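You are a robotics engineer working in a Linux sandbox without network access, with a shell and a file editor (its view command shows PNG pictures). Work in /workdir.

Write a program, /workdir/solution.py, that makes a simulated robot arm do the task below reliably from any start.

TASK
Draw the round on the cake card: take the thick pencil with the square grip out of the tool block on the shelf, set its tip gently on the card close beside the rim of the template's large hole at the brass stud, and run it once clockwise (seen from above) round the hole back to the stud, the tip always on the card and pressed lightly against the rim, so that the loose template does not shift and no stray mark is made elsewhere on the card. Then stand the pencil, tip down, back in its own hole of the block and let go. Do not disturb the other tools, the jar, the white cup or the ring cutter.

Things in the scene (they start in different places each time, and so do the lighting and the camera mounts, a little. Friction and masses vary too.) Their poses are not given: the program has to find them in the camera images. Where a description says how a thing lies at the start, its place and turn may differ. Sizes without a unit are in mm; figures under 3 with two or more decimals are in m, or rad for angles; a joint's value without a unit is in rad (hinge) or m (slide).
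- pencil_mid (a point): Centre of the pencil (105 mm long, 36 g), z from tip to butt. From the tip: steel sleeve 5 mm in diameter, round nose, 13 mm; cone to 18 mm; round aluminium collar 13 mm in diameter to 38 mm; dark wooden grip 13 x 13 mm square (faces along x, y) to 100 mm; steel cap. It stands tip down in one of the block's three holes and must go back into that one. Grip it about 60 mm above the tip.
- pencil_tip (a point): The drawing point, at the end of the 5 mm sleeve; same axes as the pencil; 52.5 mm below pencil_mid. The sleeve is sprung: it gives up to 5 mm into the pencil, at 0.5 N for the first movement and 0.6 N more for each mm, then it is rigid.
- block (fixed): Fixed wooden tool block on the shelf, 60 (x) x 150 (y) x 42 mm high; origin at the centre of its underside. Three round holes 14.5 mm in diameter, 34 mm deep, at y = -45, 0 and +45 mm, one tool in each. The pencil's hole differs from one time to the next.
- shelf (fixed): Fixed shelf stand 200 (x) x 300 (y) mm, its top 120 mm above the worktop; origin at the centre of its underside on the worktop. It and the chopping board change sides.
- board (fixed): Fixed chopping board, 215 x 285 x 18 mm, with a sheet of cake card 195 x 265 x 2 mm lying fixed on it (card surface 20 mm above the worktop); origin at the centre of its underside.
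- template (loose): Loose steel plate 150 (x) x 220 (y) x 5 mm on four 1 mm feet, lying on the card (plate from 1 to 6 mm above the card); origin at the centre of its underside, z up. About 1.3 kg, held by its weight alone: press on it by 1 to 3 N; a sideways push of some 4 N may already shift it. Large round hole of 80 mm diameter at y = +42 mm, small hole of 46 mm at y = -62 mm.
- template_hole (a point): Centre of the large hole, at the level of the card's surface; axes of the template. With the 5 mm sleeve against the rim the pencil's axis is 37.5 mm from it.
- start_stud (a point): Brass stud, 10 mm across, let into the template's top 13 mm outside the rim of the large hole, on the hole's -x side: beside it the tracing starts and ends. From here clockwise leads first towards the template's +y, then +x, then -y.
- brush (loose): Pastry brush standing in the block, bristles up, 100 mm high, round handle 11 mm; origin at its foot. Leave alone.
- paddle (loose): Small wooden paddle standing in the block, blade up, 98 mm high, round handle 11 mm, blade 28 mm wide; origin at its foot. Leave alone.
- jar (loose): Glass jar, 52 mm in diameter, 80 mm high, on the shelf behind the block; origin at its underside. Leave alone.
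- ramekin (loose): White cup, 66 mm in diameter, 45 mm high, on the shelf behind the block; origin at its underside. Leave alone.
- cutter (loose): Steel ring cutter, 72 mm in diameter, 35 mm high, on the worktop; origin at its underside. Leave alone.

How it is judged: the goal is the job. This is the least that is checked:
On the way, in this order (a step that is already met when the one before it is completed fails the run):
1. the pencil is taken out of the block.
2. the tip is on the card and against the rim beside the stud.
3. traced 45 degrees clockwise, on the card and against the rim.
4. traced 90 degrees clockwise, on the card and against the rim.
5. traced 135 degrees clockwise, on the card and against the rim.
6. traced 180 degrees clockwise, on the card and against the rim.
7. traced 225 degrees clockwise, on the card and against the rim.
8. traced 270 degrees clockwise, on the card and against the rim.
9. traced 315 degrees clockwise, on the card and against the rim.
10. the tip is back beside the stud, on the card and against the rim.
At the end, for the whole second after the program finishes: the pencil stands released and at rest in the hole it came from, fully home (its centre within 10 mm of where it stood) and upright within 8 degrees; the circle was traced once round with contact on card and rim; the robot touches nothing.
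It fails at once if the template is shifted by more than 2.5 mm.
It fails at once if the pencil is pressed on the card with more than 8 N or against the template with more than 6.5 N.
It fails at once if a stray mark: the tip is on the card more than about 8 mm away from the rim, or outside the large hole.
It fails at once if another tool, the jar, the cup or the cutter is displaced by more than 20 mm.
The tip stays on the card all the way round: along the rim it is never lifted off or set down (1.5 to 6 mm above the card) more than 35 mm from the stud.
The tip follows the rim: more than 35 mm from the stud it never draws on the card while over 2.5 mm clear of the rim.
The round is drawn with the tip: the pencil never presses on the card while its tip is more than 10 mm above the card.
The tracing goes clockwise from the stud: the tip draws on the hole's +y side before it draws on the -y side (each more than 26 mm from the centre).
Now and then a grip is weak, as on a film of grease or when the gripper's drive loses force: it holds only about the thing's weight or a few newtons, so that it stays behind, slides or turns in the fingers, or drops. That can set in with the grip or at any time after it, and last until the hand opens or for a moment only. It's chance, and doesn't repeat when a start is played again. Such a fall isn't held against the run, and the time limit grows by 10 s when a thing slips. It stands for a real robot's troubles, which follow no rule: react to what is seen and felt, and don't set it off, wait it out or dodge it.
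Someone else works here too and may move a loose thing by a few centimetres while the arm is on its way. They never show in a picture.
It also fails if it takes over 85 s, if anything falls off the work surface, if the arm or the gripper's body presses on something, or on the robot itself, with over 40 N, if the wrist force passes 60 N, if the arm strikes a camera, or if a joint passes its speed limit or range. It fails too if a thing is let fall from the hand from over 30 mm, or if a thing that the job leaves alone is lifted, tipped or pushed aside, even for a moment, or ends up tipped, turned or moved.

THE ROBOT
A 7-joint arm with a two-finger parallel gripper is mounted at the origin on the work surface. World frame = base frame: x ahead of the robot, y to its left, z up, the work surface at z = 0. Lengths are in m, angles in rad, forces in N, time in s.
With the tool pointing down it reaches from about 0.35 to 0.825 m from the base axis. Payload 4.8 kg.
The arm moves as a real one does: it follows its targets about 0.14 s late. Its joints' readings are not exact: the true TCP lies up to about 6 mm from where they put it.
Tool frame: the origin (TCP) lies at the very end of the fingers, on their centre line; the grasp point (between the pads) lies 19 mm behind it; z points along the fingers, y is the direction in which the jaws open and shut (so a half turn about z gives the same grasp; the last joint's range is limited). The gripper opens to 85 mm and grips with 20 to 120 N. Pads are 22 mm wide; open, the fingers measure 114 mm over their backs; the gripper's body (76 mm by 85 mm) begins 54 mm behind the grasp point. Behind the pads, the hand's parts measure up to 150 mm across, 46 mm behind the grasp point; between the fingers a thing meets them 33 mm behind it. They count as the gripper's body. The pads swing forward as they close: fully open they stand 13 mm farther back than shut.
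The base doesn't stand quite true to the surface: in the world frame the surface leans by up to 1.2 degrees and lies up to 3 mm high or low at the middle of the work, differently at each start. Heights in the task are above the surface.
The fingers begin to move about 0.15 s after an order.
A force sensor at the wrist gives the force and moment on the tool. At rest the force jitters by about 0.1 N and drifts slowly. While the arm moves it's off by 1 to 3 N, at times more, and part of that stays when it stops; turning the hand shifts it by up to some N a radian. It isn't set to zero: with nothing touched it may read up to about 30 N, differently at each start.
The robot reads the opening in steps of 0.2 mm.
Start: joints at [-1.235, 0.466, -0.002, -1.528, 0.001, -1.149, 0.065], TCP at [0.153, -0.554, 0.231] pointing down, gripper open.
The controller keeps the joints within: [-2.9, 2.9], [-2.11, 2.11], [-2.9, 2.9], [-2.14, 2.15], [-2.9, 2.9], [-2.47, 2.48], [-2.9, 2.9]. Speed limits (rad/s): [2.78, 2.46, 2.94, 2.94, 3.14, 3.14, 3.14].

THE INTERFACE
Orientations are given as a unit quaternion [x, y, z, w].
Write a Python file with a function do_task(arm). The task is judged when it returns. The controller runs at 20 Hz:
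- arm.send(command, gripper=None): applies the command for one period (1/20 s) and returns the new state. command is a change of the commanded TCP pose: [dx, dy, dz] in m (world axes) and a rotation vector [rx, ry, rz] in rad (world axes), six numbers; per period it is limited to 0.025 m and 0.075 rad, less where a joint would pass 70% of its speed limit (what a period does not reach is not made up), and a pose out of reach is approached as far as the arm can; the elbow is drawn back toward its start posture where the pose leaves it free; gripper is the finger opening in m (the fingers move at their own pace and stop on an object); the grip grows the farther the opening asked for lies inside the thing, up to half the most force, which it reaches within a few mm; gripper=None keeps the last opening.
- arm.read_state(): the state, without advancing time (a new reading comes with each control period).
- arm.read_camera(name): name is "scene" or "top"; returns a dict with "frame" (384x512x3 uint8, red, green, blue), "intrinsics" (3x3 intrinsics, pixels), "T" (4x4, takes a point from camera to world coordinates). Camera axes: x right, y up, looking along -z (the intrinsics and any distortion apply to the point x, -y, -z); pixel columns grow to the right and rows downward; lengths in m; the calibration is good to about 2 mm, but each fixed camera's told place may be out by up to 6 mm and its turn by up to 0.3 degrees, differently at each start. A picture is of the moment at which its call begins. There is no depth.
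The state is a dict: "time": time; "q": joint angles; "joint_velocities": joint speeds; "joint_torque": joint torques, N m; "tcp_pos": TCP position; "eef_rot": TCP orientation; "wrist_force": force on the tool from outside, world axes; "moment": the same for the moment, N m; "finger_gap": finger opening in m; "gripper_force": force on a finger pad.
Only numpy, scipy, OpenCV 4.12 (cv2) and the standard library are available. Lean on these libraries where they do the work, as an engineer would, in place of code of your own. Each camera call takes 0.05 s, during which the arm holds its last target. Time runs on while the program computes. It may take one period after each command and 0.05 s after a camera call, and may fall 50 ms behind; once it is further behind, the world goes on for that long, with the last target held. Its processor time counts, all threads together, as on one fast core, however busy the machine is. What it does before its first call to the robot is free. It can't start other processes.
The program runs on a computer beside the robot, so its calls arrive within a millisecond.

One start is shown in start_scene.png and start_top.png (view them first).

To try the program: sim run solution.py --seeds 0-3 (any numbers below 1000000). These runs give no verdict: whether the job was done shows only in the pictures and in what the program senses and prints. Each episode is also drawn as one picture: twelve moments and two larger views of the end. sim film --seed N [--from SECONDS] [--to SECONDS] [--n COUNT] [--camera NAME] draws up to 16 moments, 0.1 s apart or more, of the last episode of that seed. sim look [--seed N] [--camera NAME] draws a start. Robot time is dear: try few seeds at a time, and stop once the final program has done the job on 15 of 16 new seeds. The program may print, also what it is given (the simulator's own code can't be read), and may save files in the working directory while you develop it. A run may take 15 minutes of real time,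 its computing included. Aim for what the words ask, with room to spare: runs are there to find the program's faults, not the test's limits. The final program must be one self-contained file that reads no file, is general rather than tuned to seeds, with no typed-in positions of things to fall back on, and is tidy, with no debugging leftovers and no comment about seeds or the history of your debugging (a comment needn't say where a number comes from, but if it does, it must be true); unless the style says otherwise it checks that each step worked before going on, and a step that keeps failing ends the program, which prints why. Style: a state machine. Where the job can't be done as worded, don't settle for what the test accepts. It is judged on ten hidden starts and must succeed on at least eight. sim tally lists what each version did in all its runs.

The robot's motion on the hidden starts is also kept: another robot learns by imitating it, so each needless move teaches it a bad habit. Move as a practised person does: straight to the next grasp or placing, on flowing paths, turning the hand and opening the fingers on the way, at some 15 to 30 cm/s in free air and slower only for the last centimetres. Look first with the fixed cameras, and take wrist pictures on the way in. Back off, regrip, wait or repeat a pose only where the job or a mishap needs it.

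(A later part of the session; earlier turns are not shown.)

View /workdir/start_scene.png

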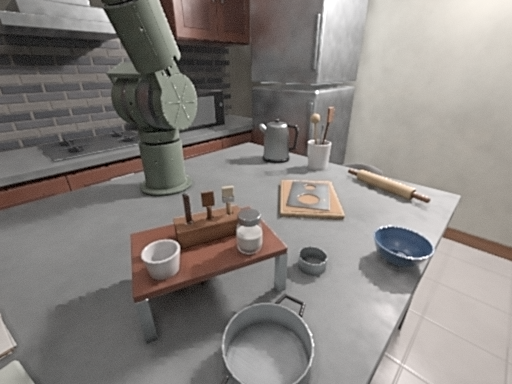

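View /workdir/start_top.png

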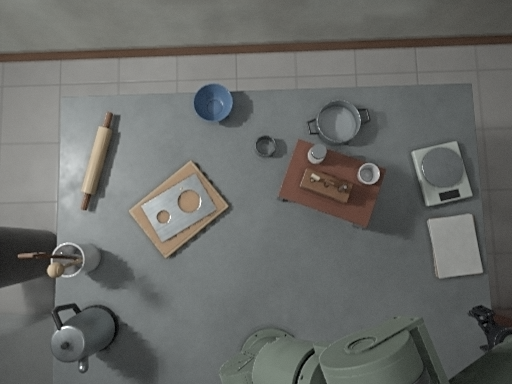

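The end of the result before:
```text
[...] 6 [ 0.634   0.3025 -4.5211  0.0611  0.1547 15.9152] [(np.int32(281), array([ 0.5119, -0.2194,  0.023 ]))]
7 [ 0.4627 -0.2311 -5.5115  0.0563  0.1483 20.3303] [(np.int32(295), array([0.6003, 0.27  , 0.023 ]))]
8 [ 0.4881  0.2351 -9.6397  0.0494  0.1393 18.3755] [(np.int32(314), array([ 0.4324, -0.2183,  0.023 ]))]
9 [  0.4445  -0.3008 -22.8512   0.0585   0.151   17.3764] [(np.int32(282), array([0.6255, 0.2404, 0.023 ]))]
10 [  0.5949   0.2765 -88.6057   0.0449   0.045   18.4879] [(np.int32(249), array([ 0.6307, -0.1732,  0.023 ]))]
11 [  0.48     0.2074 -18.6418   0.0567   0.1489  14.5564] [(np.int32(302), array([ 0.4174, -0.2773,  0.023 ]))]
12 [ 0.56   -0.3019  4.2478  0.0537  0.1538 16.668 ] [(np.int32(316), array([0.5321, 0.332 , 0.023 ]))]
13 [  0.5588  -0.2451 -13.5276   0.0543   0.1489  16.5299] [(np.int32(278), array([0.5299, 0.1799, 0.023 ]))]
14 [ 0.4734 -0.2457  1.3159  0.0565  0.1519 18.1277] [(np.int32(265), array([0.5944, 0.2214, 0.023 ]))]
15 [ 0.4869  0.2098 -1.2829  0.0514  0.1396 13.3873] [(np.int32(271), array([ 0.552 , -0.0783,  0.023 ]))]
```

```bash
cd /workdir; cat > ex1.py <<'E'
import numpy as np, pickle
from scipy.spatial.transform import Rotation as Rot
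def down(yaw): return Rot.from_euler('z',yaw)*Rot.from_euler('x',np.pi)
def do_task(arm):
    s=arm.read_state(); P=s['tcp_pos'].copy(); R=Rot.from_quat(s['eef_rot']); log=[]; pics=[]
    def step(p,r,g=None,tag=''):
        nonlocal P,R
        s=arm.send(np.r_[p-P,(r*R.inv()).as_rotvec()],g); P,R=p.copy(),r
        log.append(dict(s,cmd=P.copy(),tag=tag))
    def move(p,r,T,g=None,tag=''):
        p0,r0=P.copy(),R; w=(r*r0.inv()).as_rotvec(); n=int(T*20)
        for i in range(1,n+1):
            u=i/n;u=u**3*(10-15*u+6*u*u)
            step(p0+(np.array(p)-p0)*u,Rot.from_rotvec(w*u)*r0,g,tag)
    def hold(T,tag='hold'):
        for i in range(int(T*20)): step(P,R,None,tag)
    def snap(): pics.append({c:arm.read_camera(c) for c in('top','scene')}|{'s':arm.read_state()})
    snap(); hold(.5)
    r=down(np.radians(-90))
    move([.47,-.3,.29],r,2.5,.04); hold(.4); snap()
    move([.47,0,.29],r,2); hold(.4); snap()
    move([.474,.245,.26],r,2); hold(.6); snap()
    move([.474,.245,.29],r,.6)
    move([.474+.0375,-.334,.12],r,3.5,.013) if False else None
    move([.474,-.15,.29],r,2.5,.013); move([.474+.0375,-.334,.12],r,2); hold(1); snap()
    c=P-[.0375,0,0]
    for T in (8,16):
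        n=T*20
        for i in range(1,n+1):
            a=-2*np.pi*i/n; step(c+.0375*np.array([np.cos(a),np.sin(a),0]),r,None,'c%d'%T)
        hold(1)
    for d in ([0,0,-1],[0,0,1],[1,0,0],[-1,0,0]):
        for i in range(30): step(P+np.array(d)*.0003,r,None,'lin')
        hold(.7)
    pickle.dump((log,pics),open('data/ex1.pkl','wb'))
E
sim run ex1.py --seeds 0; cat > plot.py <<'E'
import numpy as np, cv2
def plot(t,panels,fn,W=1800,H=230):
    ims=[]
    for name,Y in panels:
        Y=np.asarray(Y,float).reshape(len(t),-1); im=np.full((H,W,3),255,np.uint8)
        lo,hi=np.nanmin(Y),np.nanmax(Y); hi+=1e-9
        X=(60+(t-t[0])/(t[-1]-t[0])*(W-70))
        f=lambda y:H-15-(y-lo)/(hi-lo)*(H-30)
        st=10**np.floor(np.log10((hi-lo)/2.5)); 
        if (hi-lo)/st>12: st*=2
        for y in np.arange(np.ceil(lo/st)*st,hi,st):
            cv2.line(im,(60,int(f(y))),(W,int(f(y))),(220,)*3); cv2.putText(im,'%.4g'%round(y,8),(2,int(f(y))+4),0,.4,(0,0,0))
        for x in np.arange(np.ceil(t[0]),t[-1],1 if t[-1]-t[0]<30 else 2):
            xx=int(np.interp(x,t,X)); cv2.line(im,(xx,0),(xx,H),(230,)*3); cv2.putText(im,'%d'%x,(xx,H-2),0,.4,(0,0,0))
        for k in range(Y.shape[1]):
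            cv2.polylines(im,[np.c_[X,f(Y[:,k])].astype(np.int32)],False,[(0,0,220),(0,160,0),(220,0,0),(0,160,200),(200,0,200),(160,160,0),(0,0,0)][k],1,cv2.LINE_AA)
        cv2.putText(im,name,(70,14),0,.5,(0,0,0)); ims.append(im)
    cv2.imwrite(fn,np.vstack(ims))
E
python3 - <<'E'
import pickle,numpy as np,cv2
from plot import plot
log,pics=pickle.load(open('data/ex1.pkl','rb'))
g=lambda k:np.array([l[k] for l in log])
t=g('time');F=g('wrist_force');M=g('moment')
plot(t,[('F',F-F[:8].mean(0)),('M',M-M[:8].mean(0)),('err',(g('tcp_pos')-g('cmd')).clip(-.003,.003)*1e3),('qd',g('joint_velocities').clip(-.1,.1)),('pos',g('tcp_pos')),('gap',g('finger_gap'))],'pics/p.png')
cv2.imwrite('pics/e.png',np.vstack([np.hstack([p[c]['frame'][...,::-1] for p in pics[1:]]) for c in('top','scene')]))
E
```

View /workdir/pics/p.png

View /workdir/pics/e.png

```text
seed 0: ran (51.1 s)
  peaks (forces smoothed over 0.04 s; joint_speed as a share of its limit): {'wrist_N': 0.74, 'joint_speed': 0.25}
seed 0 drawn, picture: /workdir/pics/film_19_0.png
1 run
```

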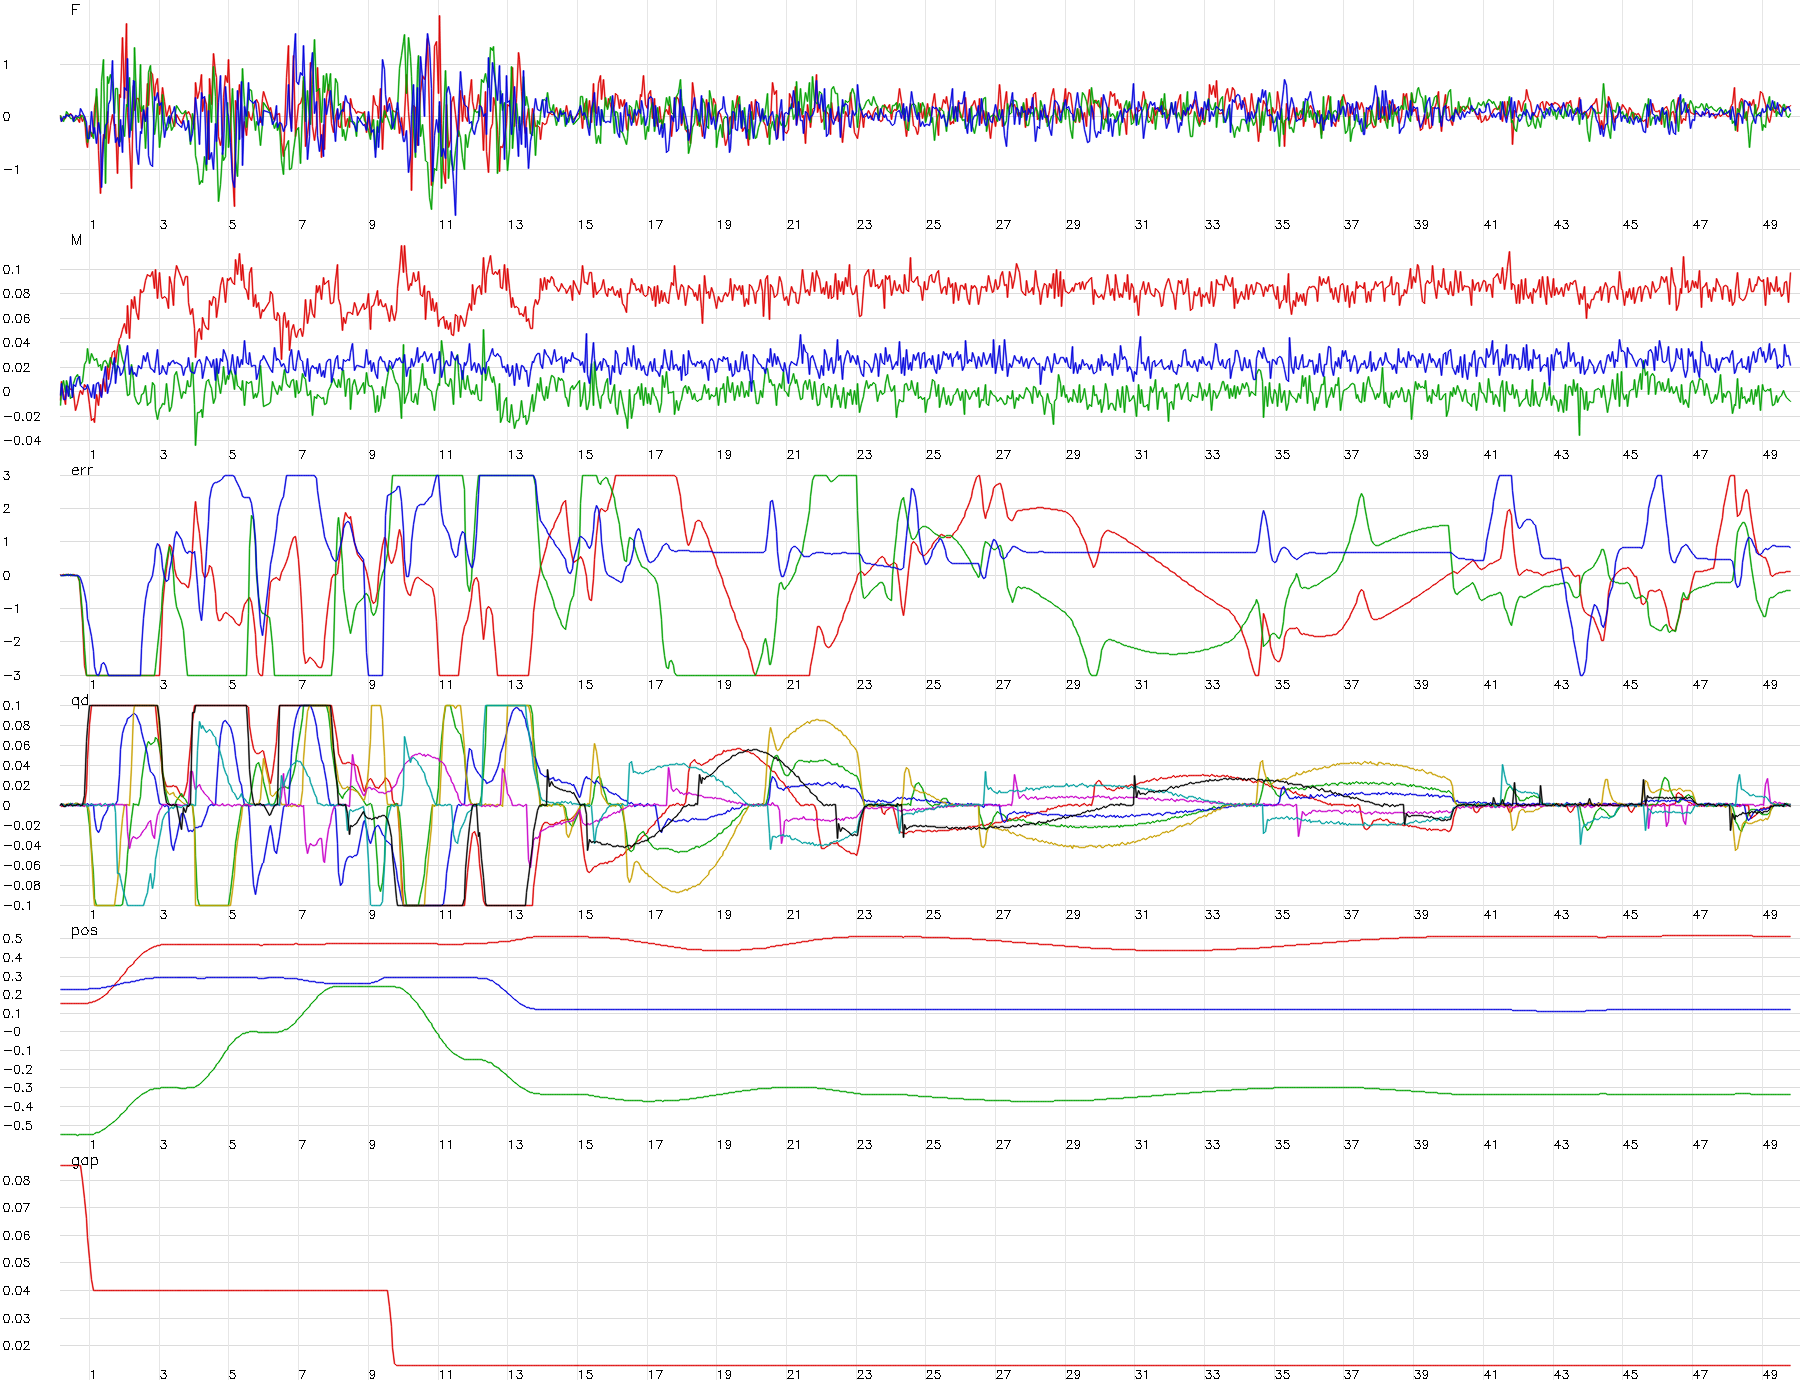

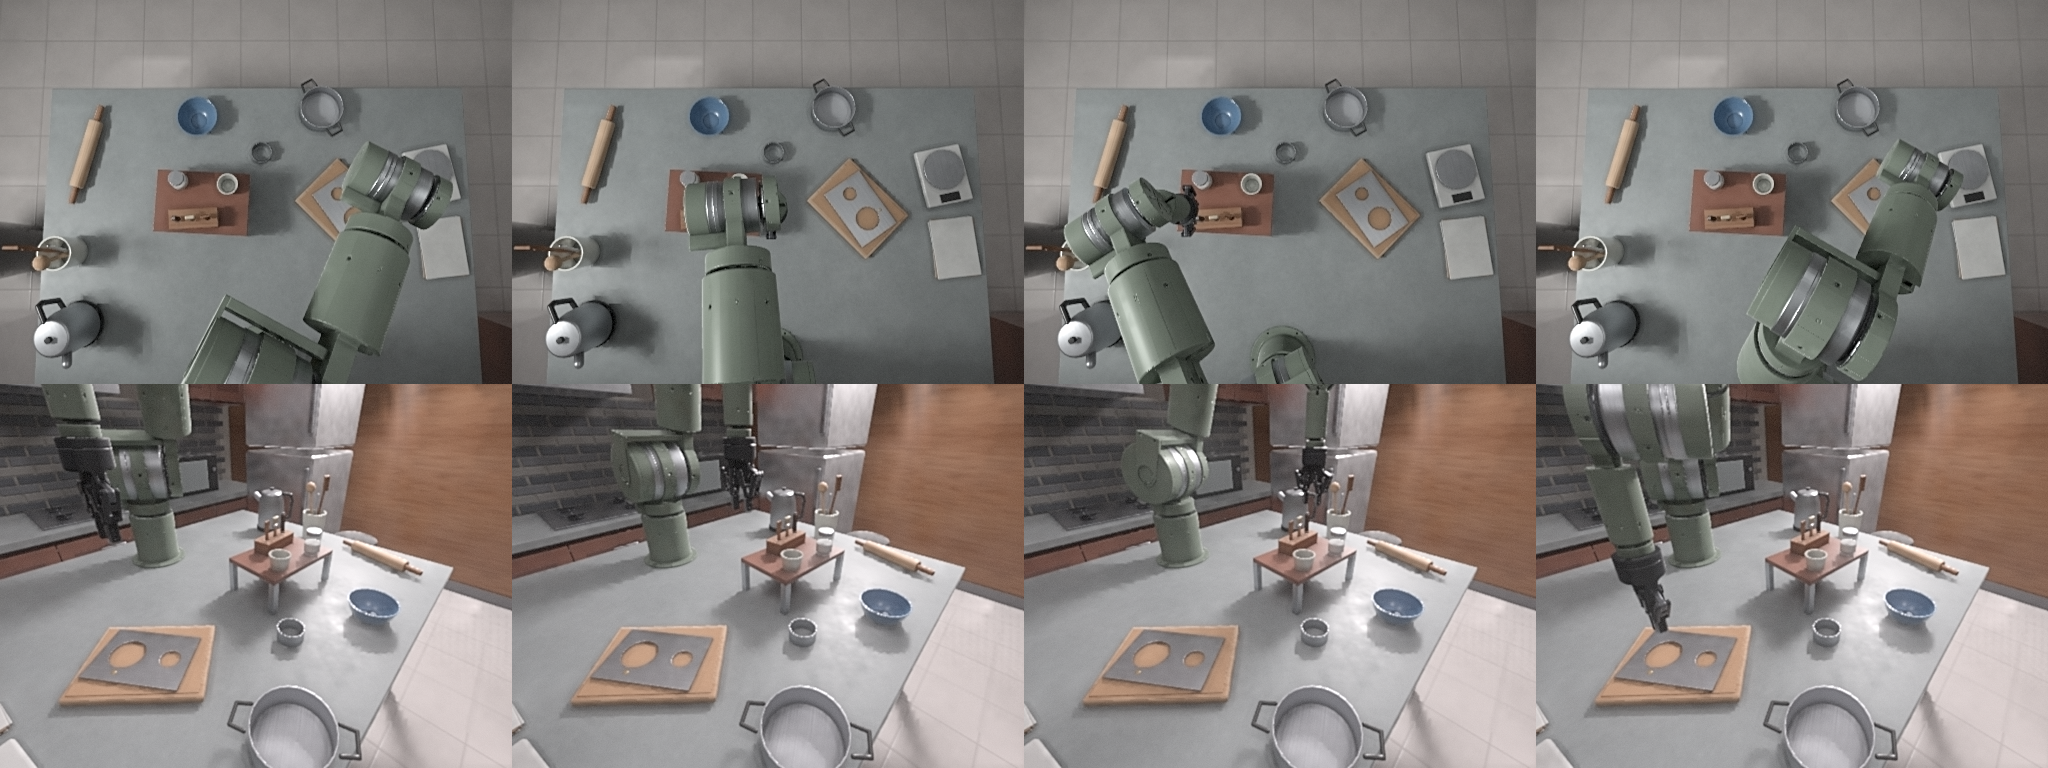

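```bash
cd /workdir; python3 - <<'E'
import pickle,numpy as np,cv2
from vis import *
log,pics=pickle.load(open('data/ex1.pkl','rb'))
rows=[]
for c in('top','scene'):
    r=[]
    for p in pics:
        v=View(p[c]); s=p['s']; R=Rot.from_quat(s['eef_rot']).as_matrix()
        u,w=v.project(s['tcp_pos']-R[:,2]*.06); h=50
        k=4
        M=np.array([[k,0,k*(h-u)],[0,k,k*(h*1.25-w)]])
        im=cv2.warpAffine((255*(v.img[...,::-1]/255)**.6).astype(np.uint8),M,(2*h*k,int(2.5*h*k)),flags=cv2.INTER_CUBIC)
        for z in (0,.019,.073,.15,.2):
            q=M@np.r_[v.project(s['tcp_pos']-R[:,2]*z),1]; cv2.circle(im,tuple(q.astype(int)),2,(0,0,255),-1)
        r.append(im)
    rows.append(np.hstack(r))
cv2.imwrite('pics/e.png',np.vstack(rows))
# kinematics: product of exponentials
from scipy.optimize import least_squares
g=lambda k:np.array([l[k] for l in log])
q=g('q')[:300:2];P=g('tcp_pos')[:300:2];Q=Rot.from_quat(g('eef_rot')[:300:2])
print(q.min(0),q.max(0))
import itertools
best=[]
for sg in itertools.product([1,-1],repeat=7):
    R=Rot.identity(len(q))
    for i in range(7): R=R*Rot.from_rotvec(np.outer(q[:,i]*sg[i],[0,0,1] if i%2==0 else [0,1,0]))
    D=R.inv()*Q; m=D.mean(); best.append(((m.inv()*D).magnitude().mean(),sg,m.as_rotvec()))
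best.sort(key=lambda x:x[0]); print(best[:4])
sg=best[0][1]; A=[np.tile(np.eye(3),(len(q),1,1))];R=Rot.identity(len(q))
for i in range(7):
    R=R*Rot.from_rotvec(np.outer(q[:,i]*sg[i],[0,0,1] if i%2==0 else [0,1,0])); A.append(R.as_matrix())
A=np.concatenate(A,2).reshape(-1,24); x=np.linalg.lstsq(A,P.ravel(),rcond=1e-6)[0]; print(x.reshape(8,3).round(4),np.abs(A@x-P.ravel()).max())
E
```

View /workdir/pics/e.png

```text
[-1.23459552  0.17965407 -0.1798514  -1.75824263 -0.04084332 -1.26305778
  0.06459721] [ 0.50436841  0.66606782  0.12131291 -1.50742473  0.06061066 -0.96372407
  2.15349991]
[(np.float64(5.451495707490454e-16), (1, 1, 1, -1, 1, -1, 1), array([8.92960737e-18, 6.97565260e-16, 3.14155464e+00])), (np.float64(0.007340392458923358), (1, -1, 1, 1, 1, 1, 1), array([-2.53499863e-03, -4.43249655e-04,  3.14155359e+00])), (np.float64(0.05253578807454574), (1, 1, 1, -1, -1, -1, 1), array([-0.01030242, -0.01817908, -3.13580689])), (np.float64(0.05395150241840562), (1, -1, 1, 1, -1, 1, 1), array([ 0.01278741,  0.01862331, -3.13576252]))]
[[-0.      0.      0.1735]
 [-0.      0.0548  0.1735]
 [ 0.      0.0548  0.2317]
 [-0.     -0.0416  0.2317]
 [ 0.     -0.0416  0.2006]
 [-0.     -0.0319  0.2006]
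 [-0.     -0.0319  0.1828]
 [ 0.      0.      0.1828]] 1.5543122344752192e-15
```

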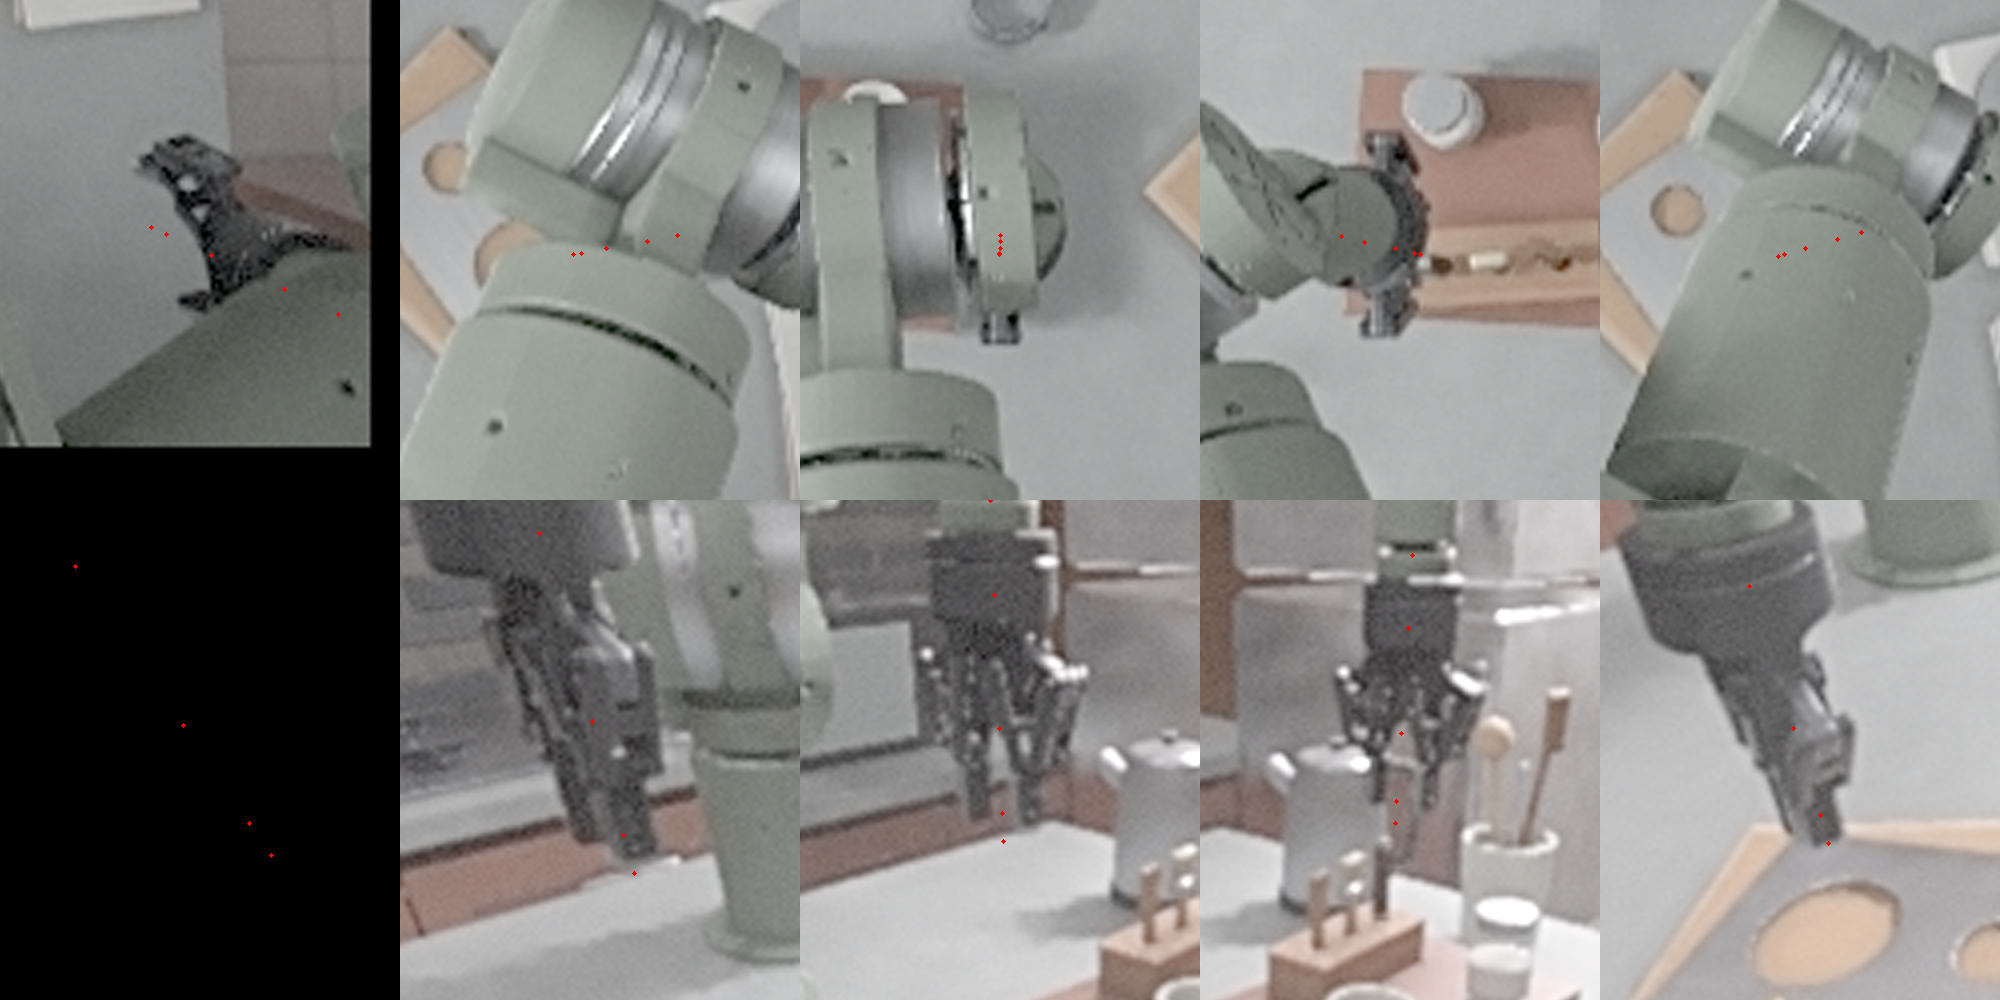

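```bash
cd /workdir; cat > kin.py <<'E'
import numpy as np
from scipy.spatial.transform import Rotation as Rot
AX=np.array([[0,0,1],[0,1,0],[0,0,1],[0,-1,0],[0,0,1],[0,-1,0],[0,0,1]],float)
OFF=np.array([[0,0,.347],[0,.1096,0],[0,0,.4634],[0,-.0832,0],[0,0,.4012],[0,-.0638,0],[0,0,.3656]])
def fk(q):
    R=np.eye(3);p=np.zeros(3);o=[];a=[]
    for i in range(7):
        o.append(p); a.append(R@AX[i]); R=R@Rot.from_rotvec(AX[i]*q[i]).as_matrix(); p=p+R@OFF[i]
    o=np.array(o);a=np.array(a)
    return p,R,np.vstack([np.cross(a,p-o).T,a.T])
E
python3 - <<'E'
import pickle,numpy as np,cv2
from plot import plot
from kin import *
log,pics=pickle.load(open('data/ex1.pkl','rb'))
log=[l for l in log if l['time']>14]
g=lambda k:np.array([l[k] for l in log])
t=g('time');q=g('q');print(fk(q[0])[0]-g('tcp_pos')[0]); print(fk(q[0])[2].round(3))
r=Rot.from_euler('z',-np.pi/2)*Rot.from_euler('x',np.pi)
er=(r*Rot.from_quat(g('eef_rot')).inv()).as_rotvec()
c=g('cmd'); cl=np.stack([np.interp(t-.115,t,c[:,k]) for k in range(3)],1)
ep=cl-g('tcp_pos')
dq=np.array([np.linalg.pinv(fk(q[i])[2])@np.r_[ep[i],er[i]] for i in range(len(t))])
tau=g('joint_torque')
plot(t,[('ep',ep*1e3),('er',er*1e3),('dq246',dq[:,[1,3,5]]*1e3),('qd246',g('joint_velocities')[:,[1,3,5]]),('dq1357',dq[:,[0,2,4,6]]*1e3),('qd1357',g('joint_velocities')[:,[0,2,4,6]]),('tau',tau-tau.mean(0))],'pics/p.png',H=200)
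E
```

View /workdir/pics/p.png

```text
[ 4.31092271e-05  6.62944283e-05 -1.19930790e-04]
[[ 0.334 -0.2    0.403  0.521  0.126  0.312  0.   ]
 [ 0.512  0.104  0.487 -0.288  0.275 -0.191  0.   ]
 [-0.    -0.608 -0.105  0.329 -0.053  0.001 -0.   ]
 [ 0.     0.46   0.549 -0.5    0.703 -0.521  0.001]
 [ 0.     0.888 -0.284 -0.865 -0.43  -0.853 -0.002]
 [ 1.     0.     0.786  0.036 -0.567  0.001 -1.   ]]
```

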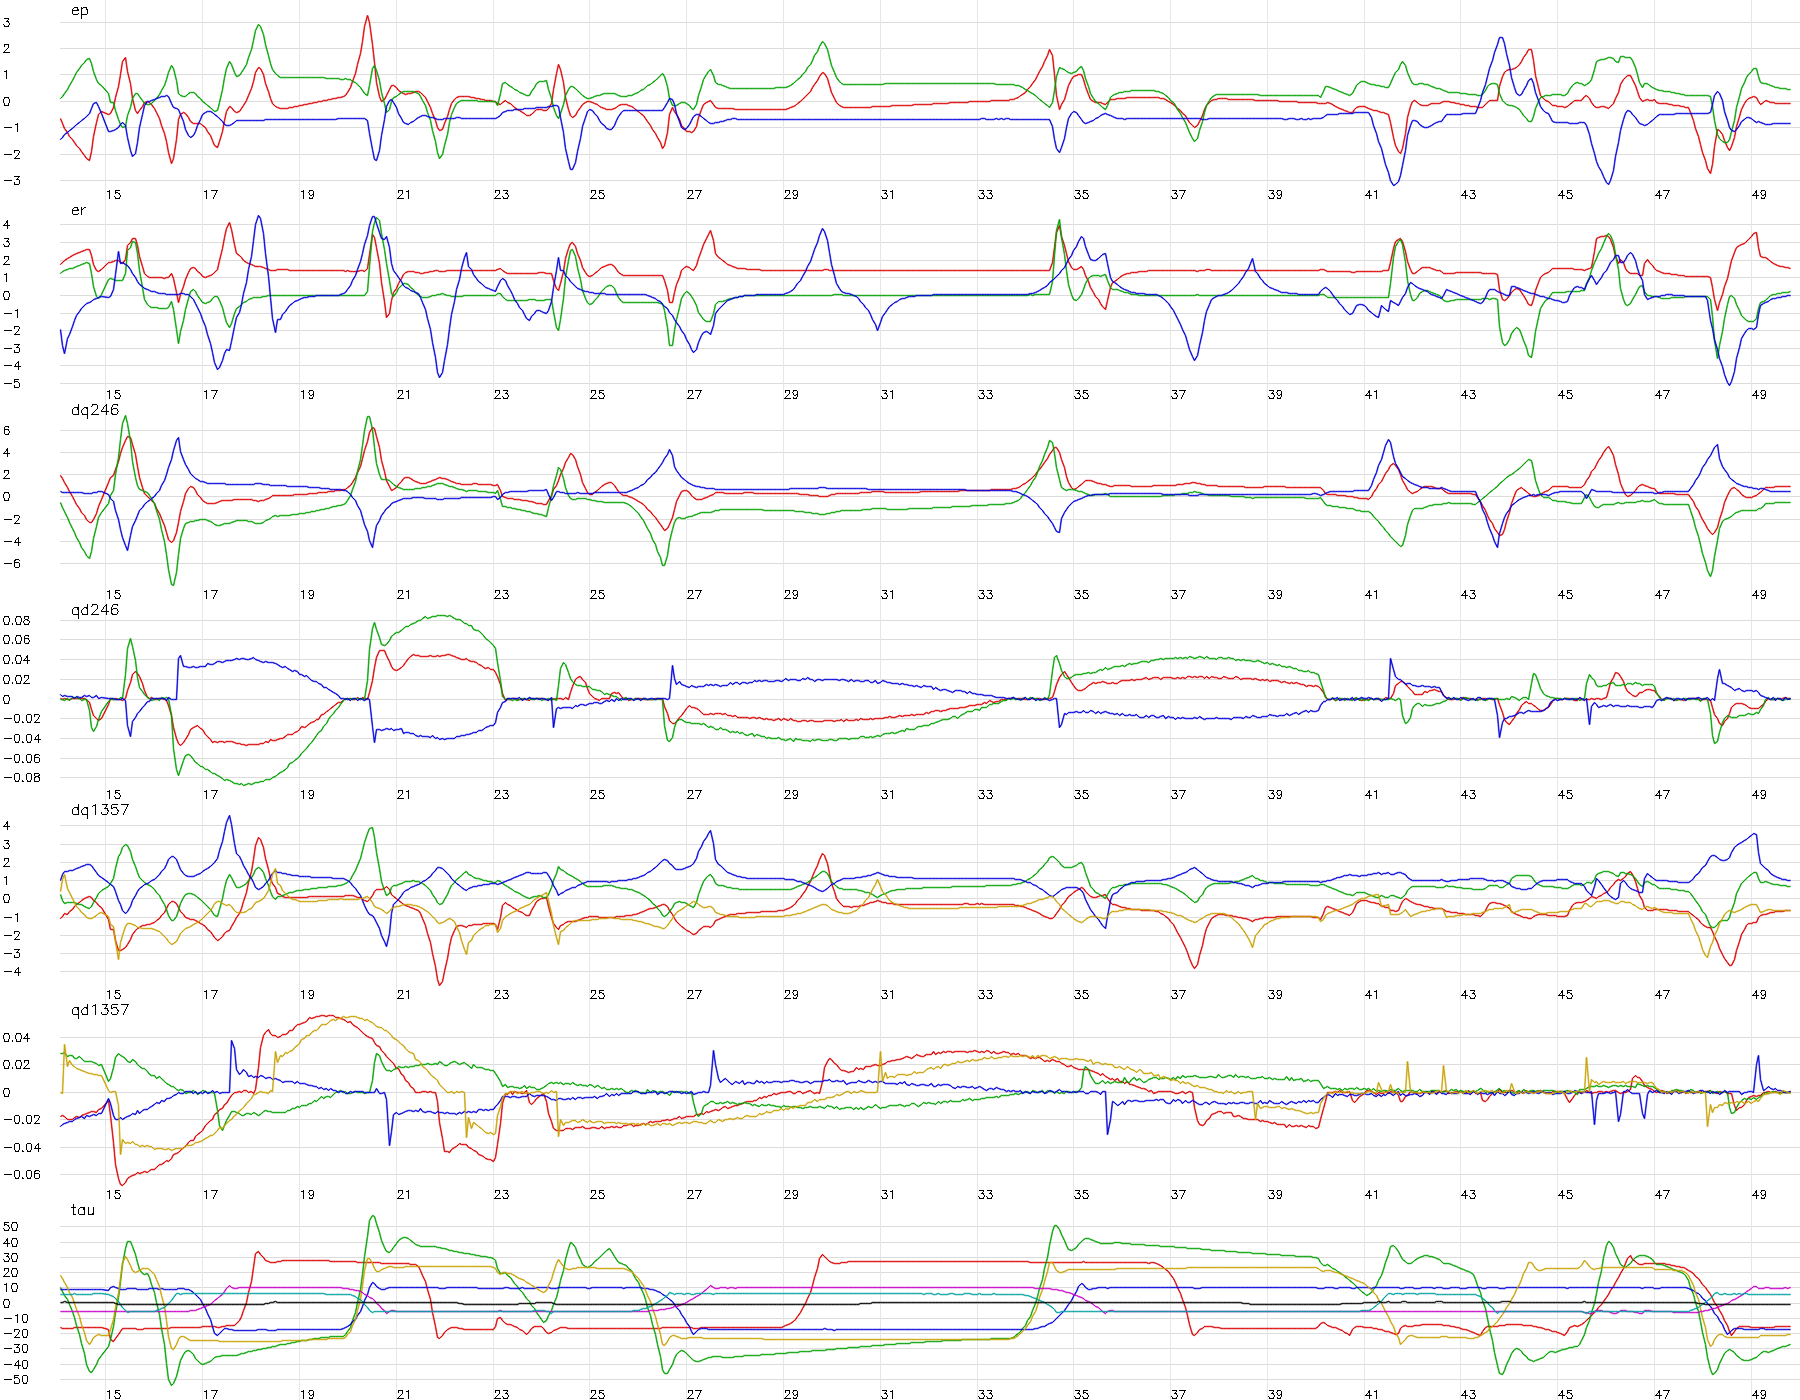

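```bash
cd /workdir; python3 - <<'E'
import pickle,cv2,numpy as np
from vis import *
rows=[]
for i in (0,5,7,10,12,14):
    d=pickle.load(open(f'data/seed{i}.pkl','rb')); r=[]
    b,h=rough(View(d['top'][0]))
    for c in('top','scene'):
        v=View(d[c][0]); u,w=v.project(h[0][1]); k=5 if c=='top' or h[0][1][1]>0 else 3
        M=np.array([[k,0,240-k*u],[0,k,130-k*w]])
        a,b,l=chroma(v)
        r.append(cv2.warpAffine(v.img[...,::-1].astype(np.uint8),M,(480,260),flags=cv2.INTER_CUBIC))
        r.append(cv2.warpAffine(np.dstack([((a+b)*2.5+30).clip(0,255)]*3).astype(np.uint8),M,(480,260),flags=cv2.INTER_CUBIC))
    rows.append(np.hstack(r))
cv2.imwrite('pics/e.png',np.vstack(rows))
E
```

View /workdir/pics/e.png

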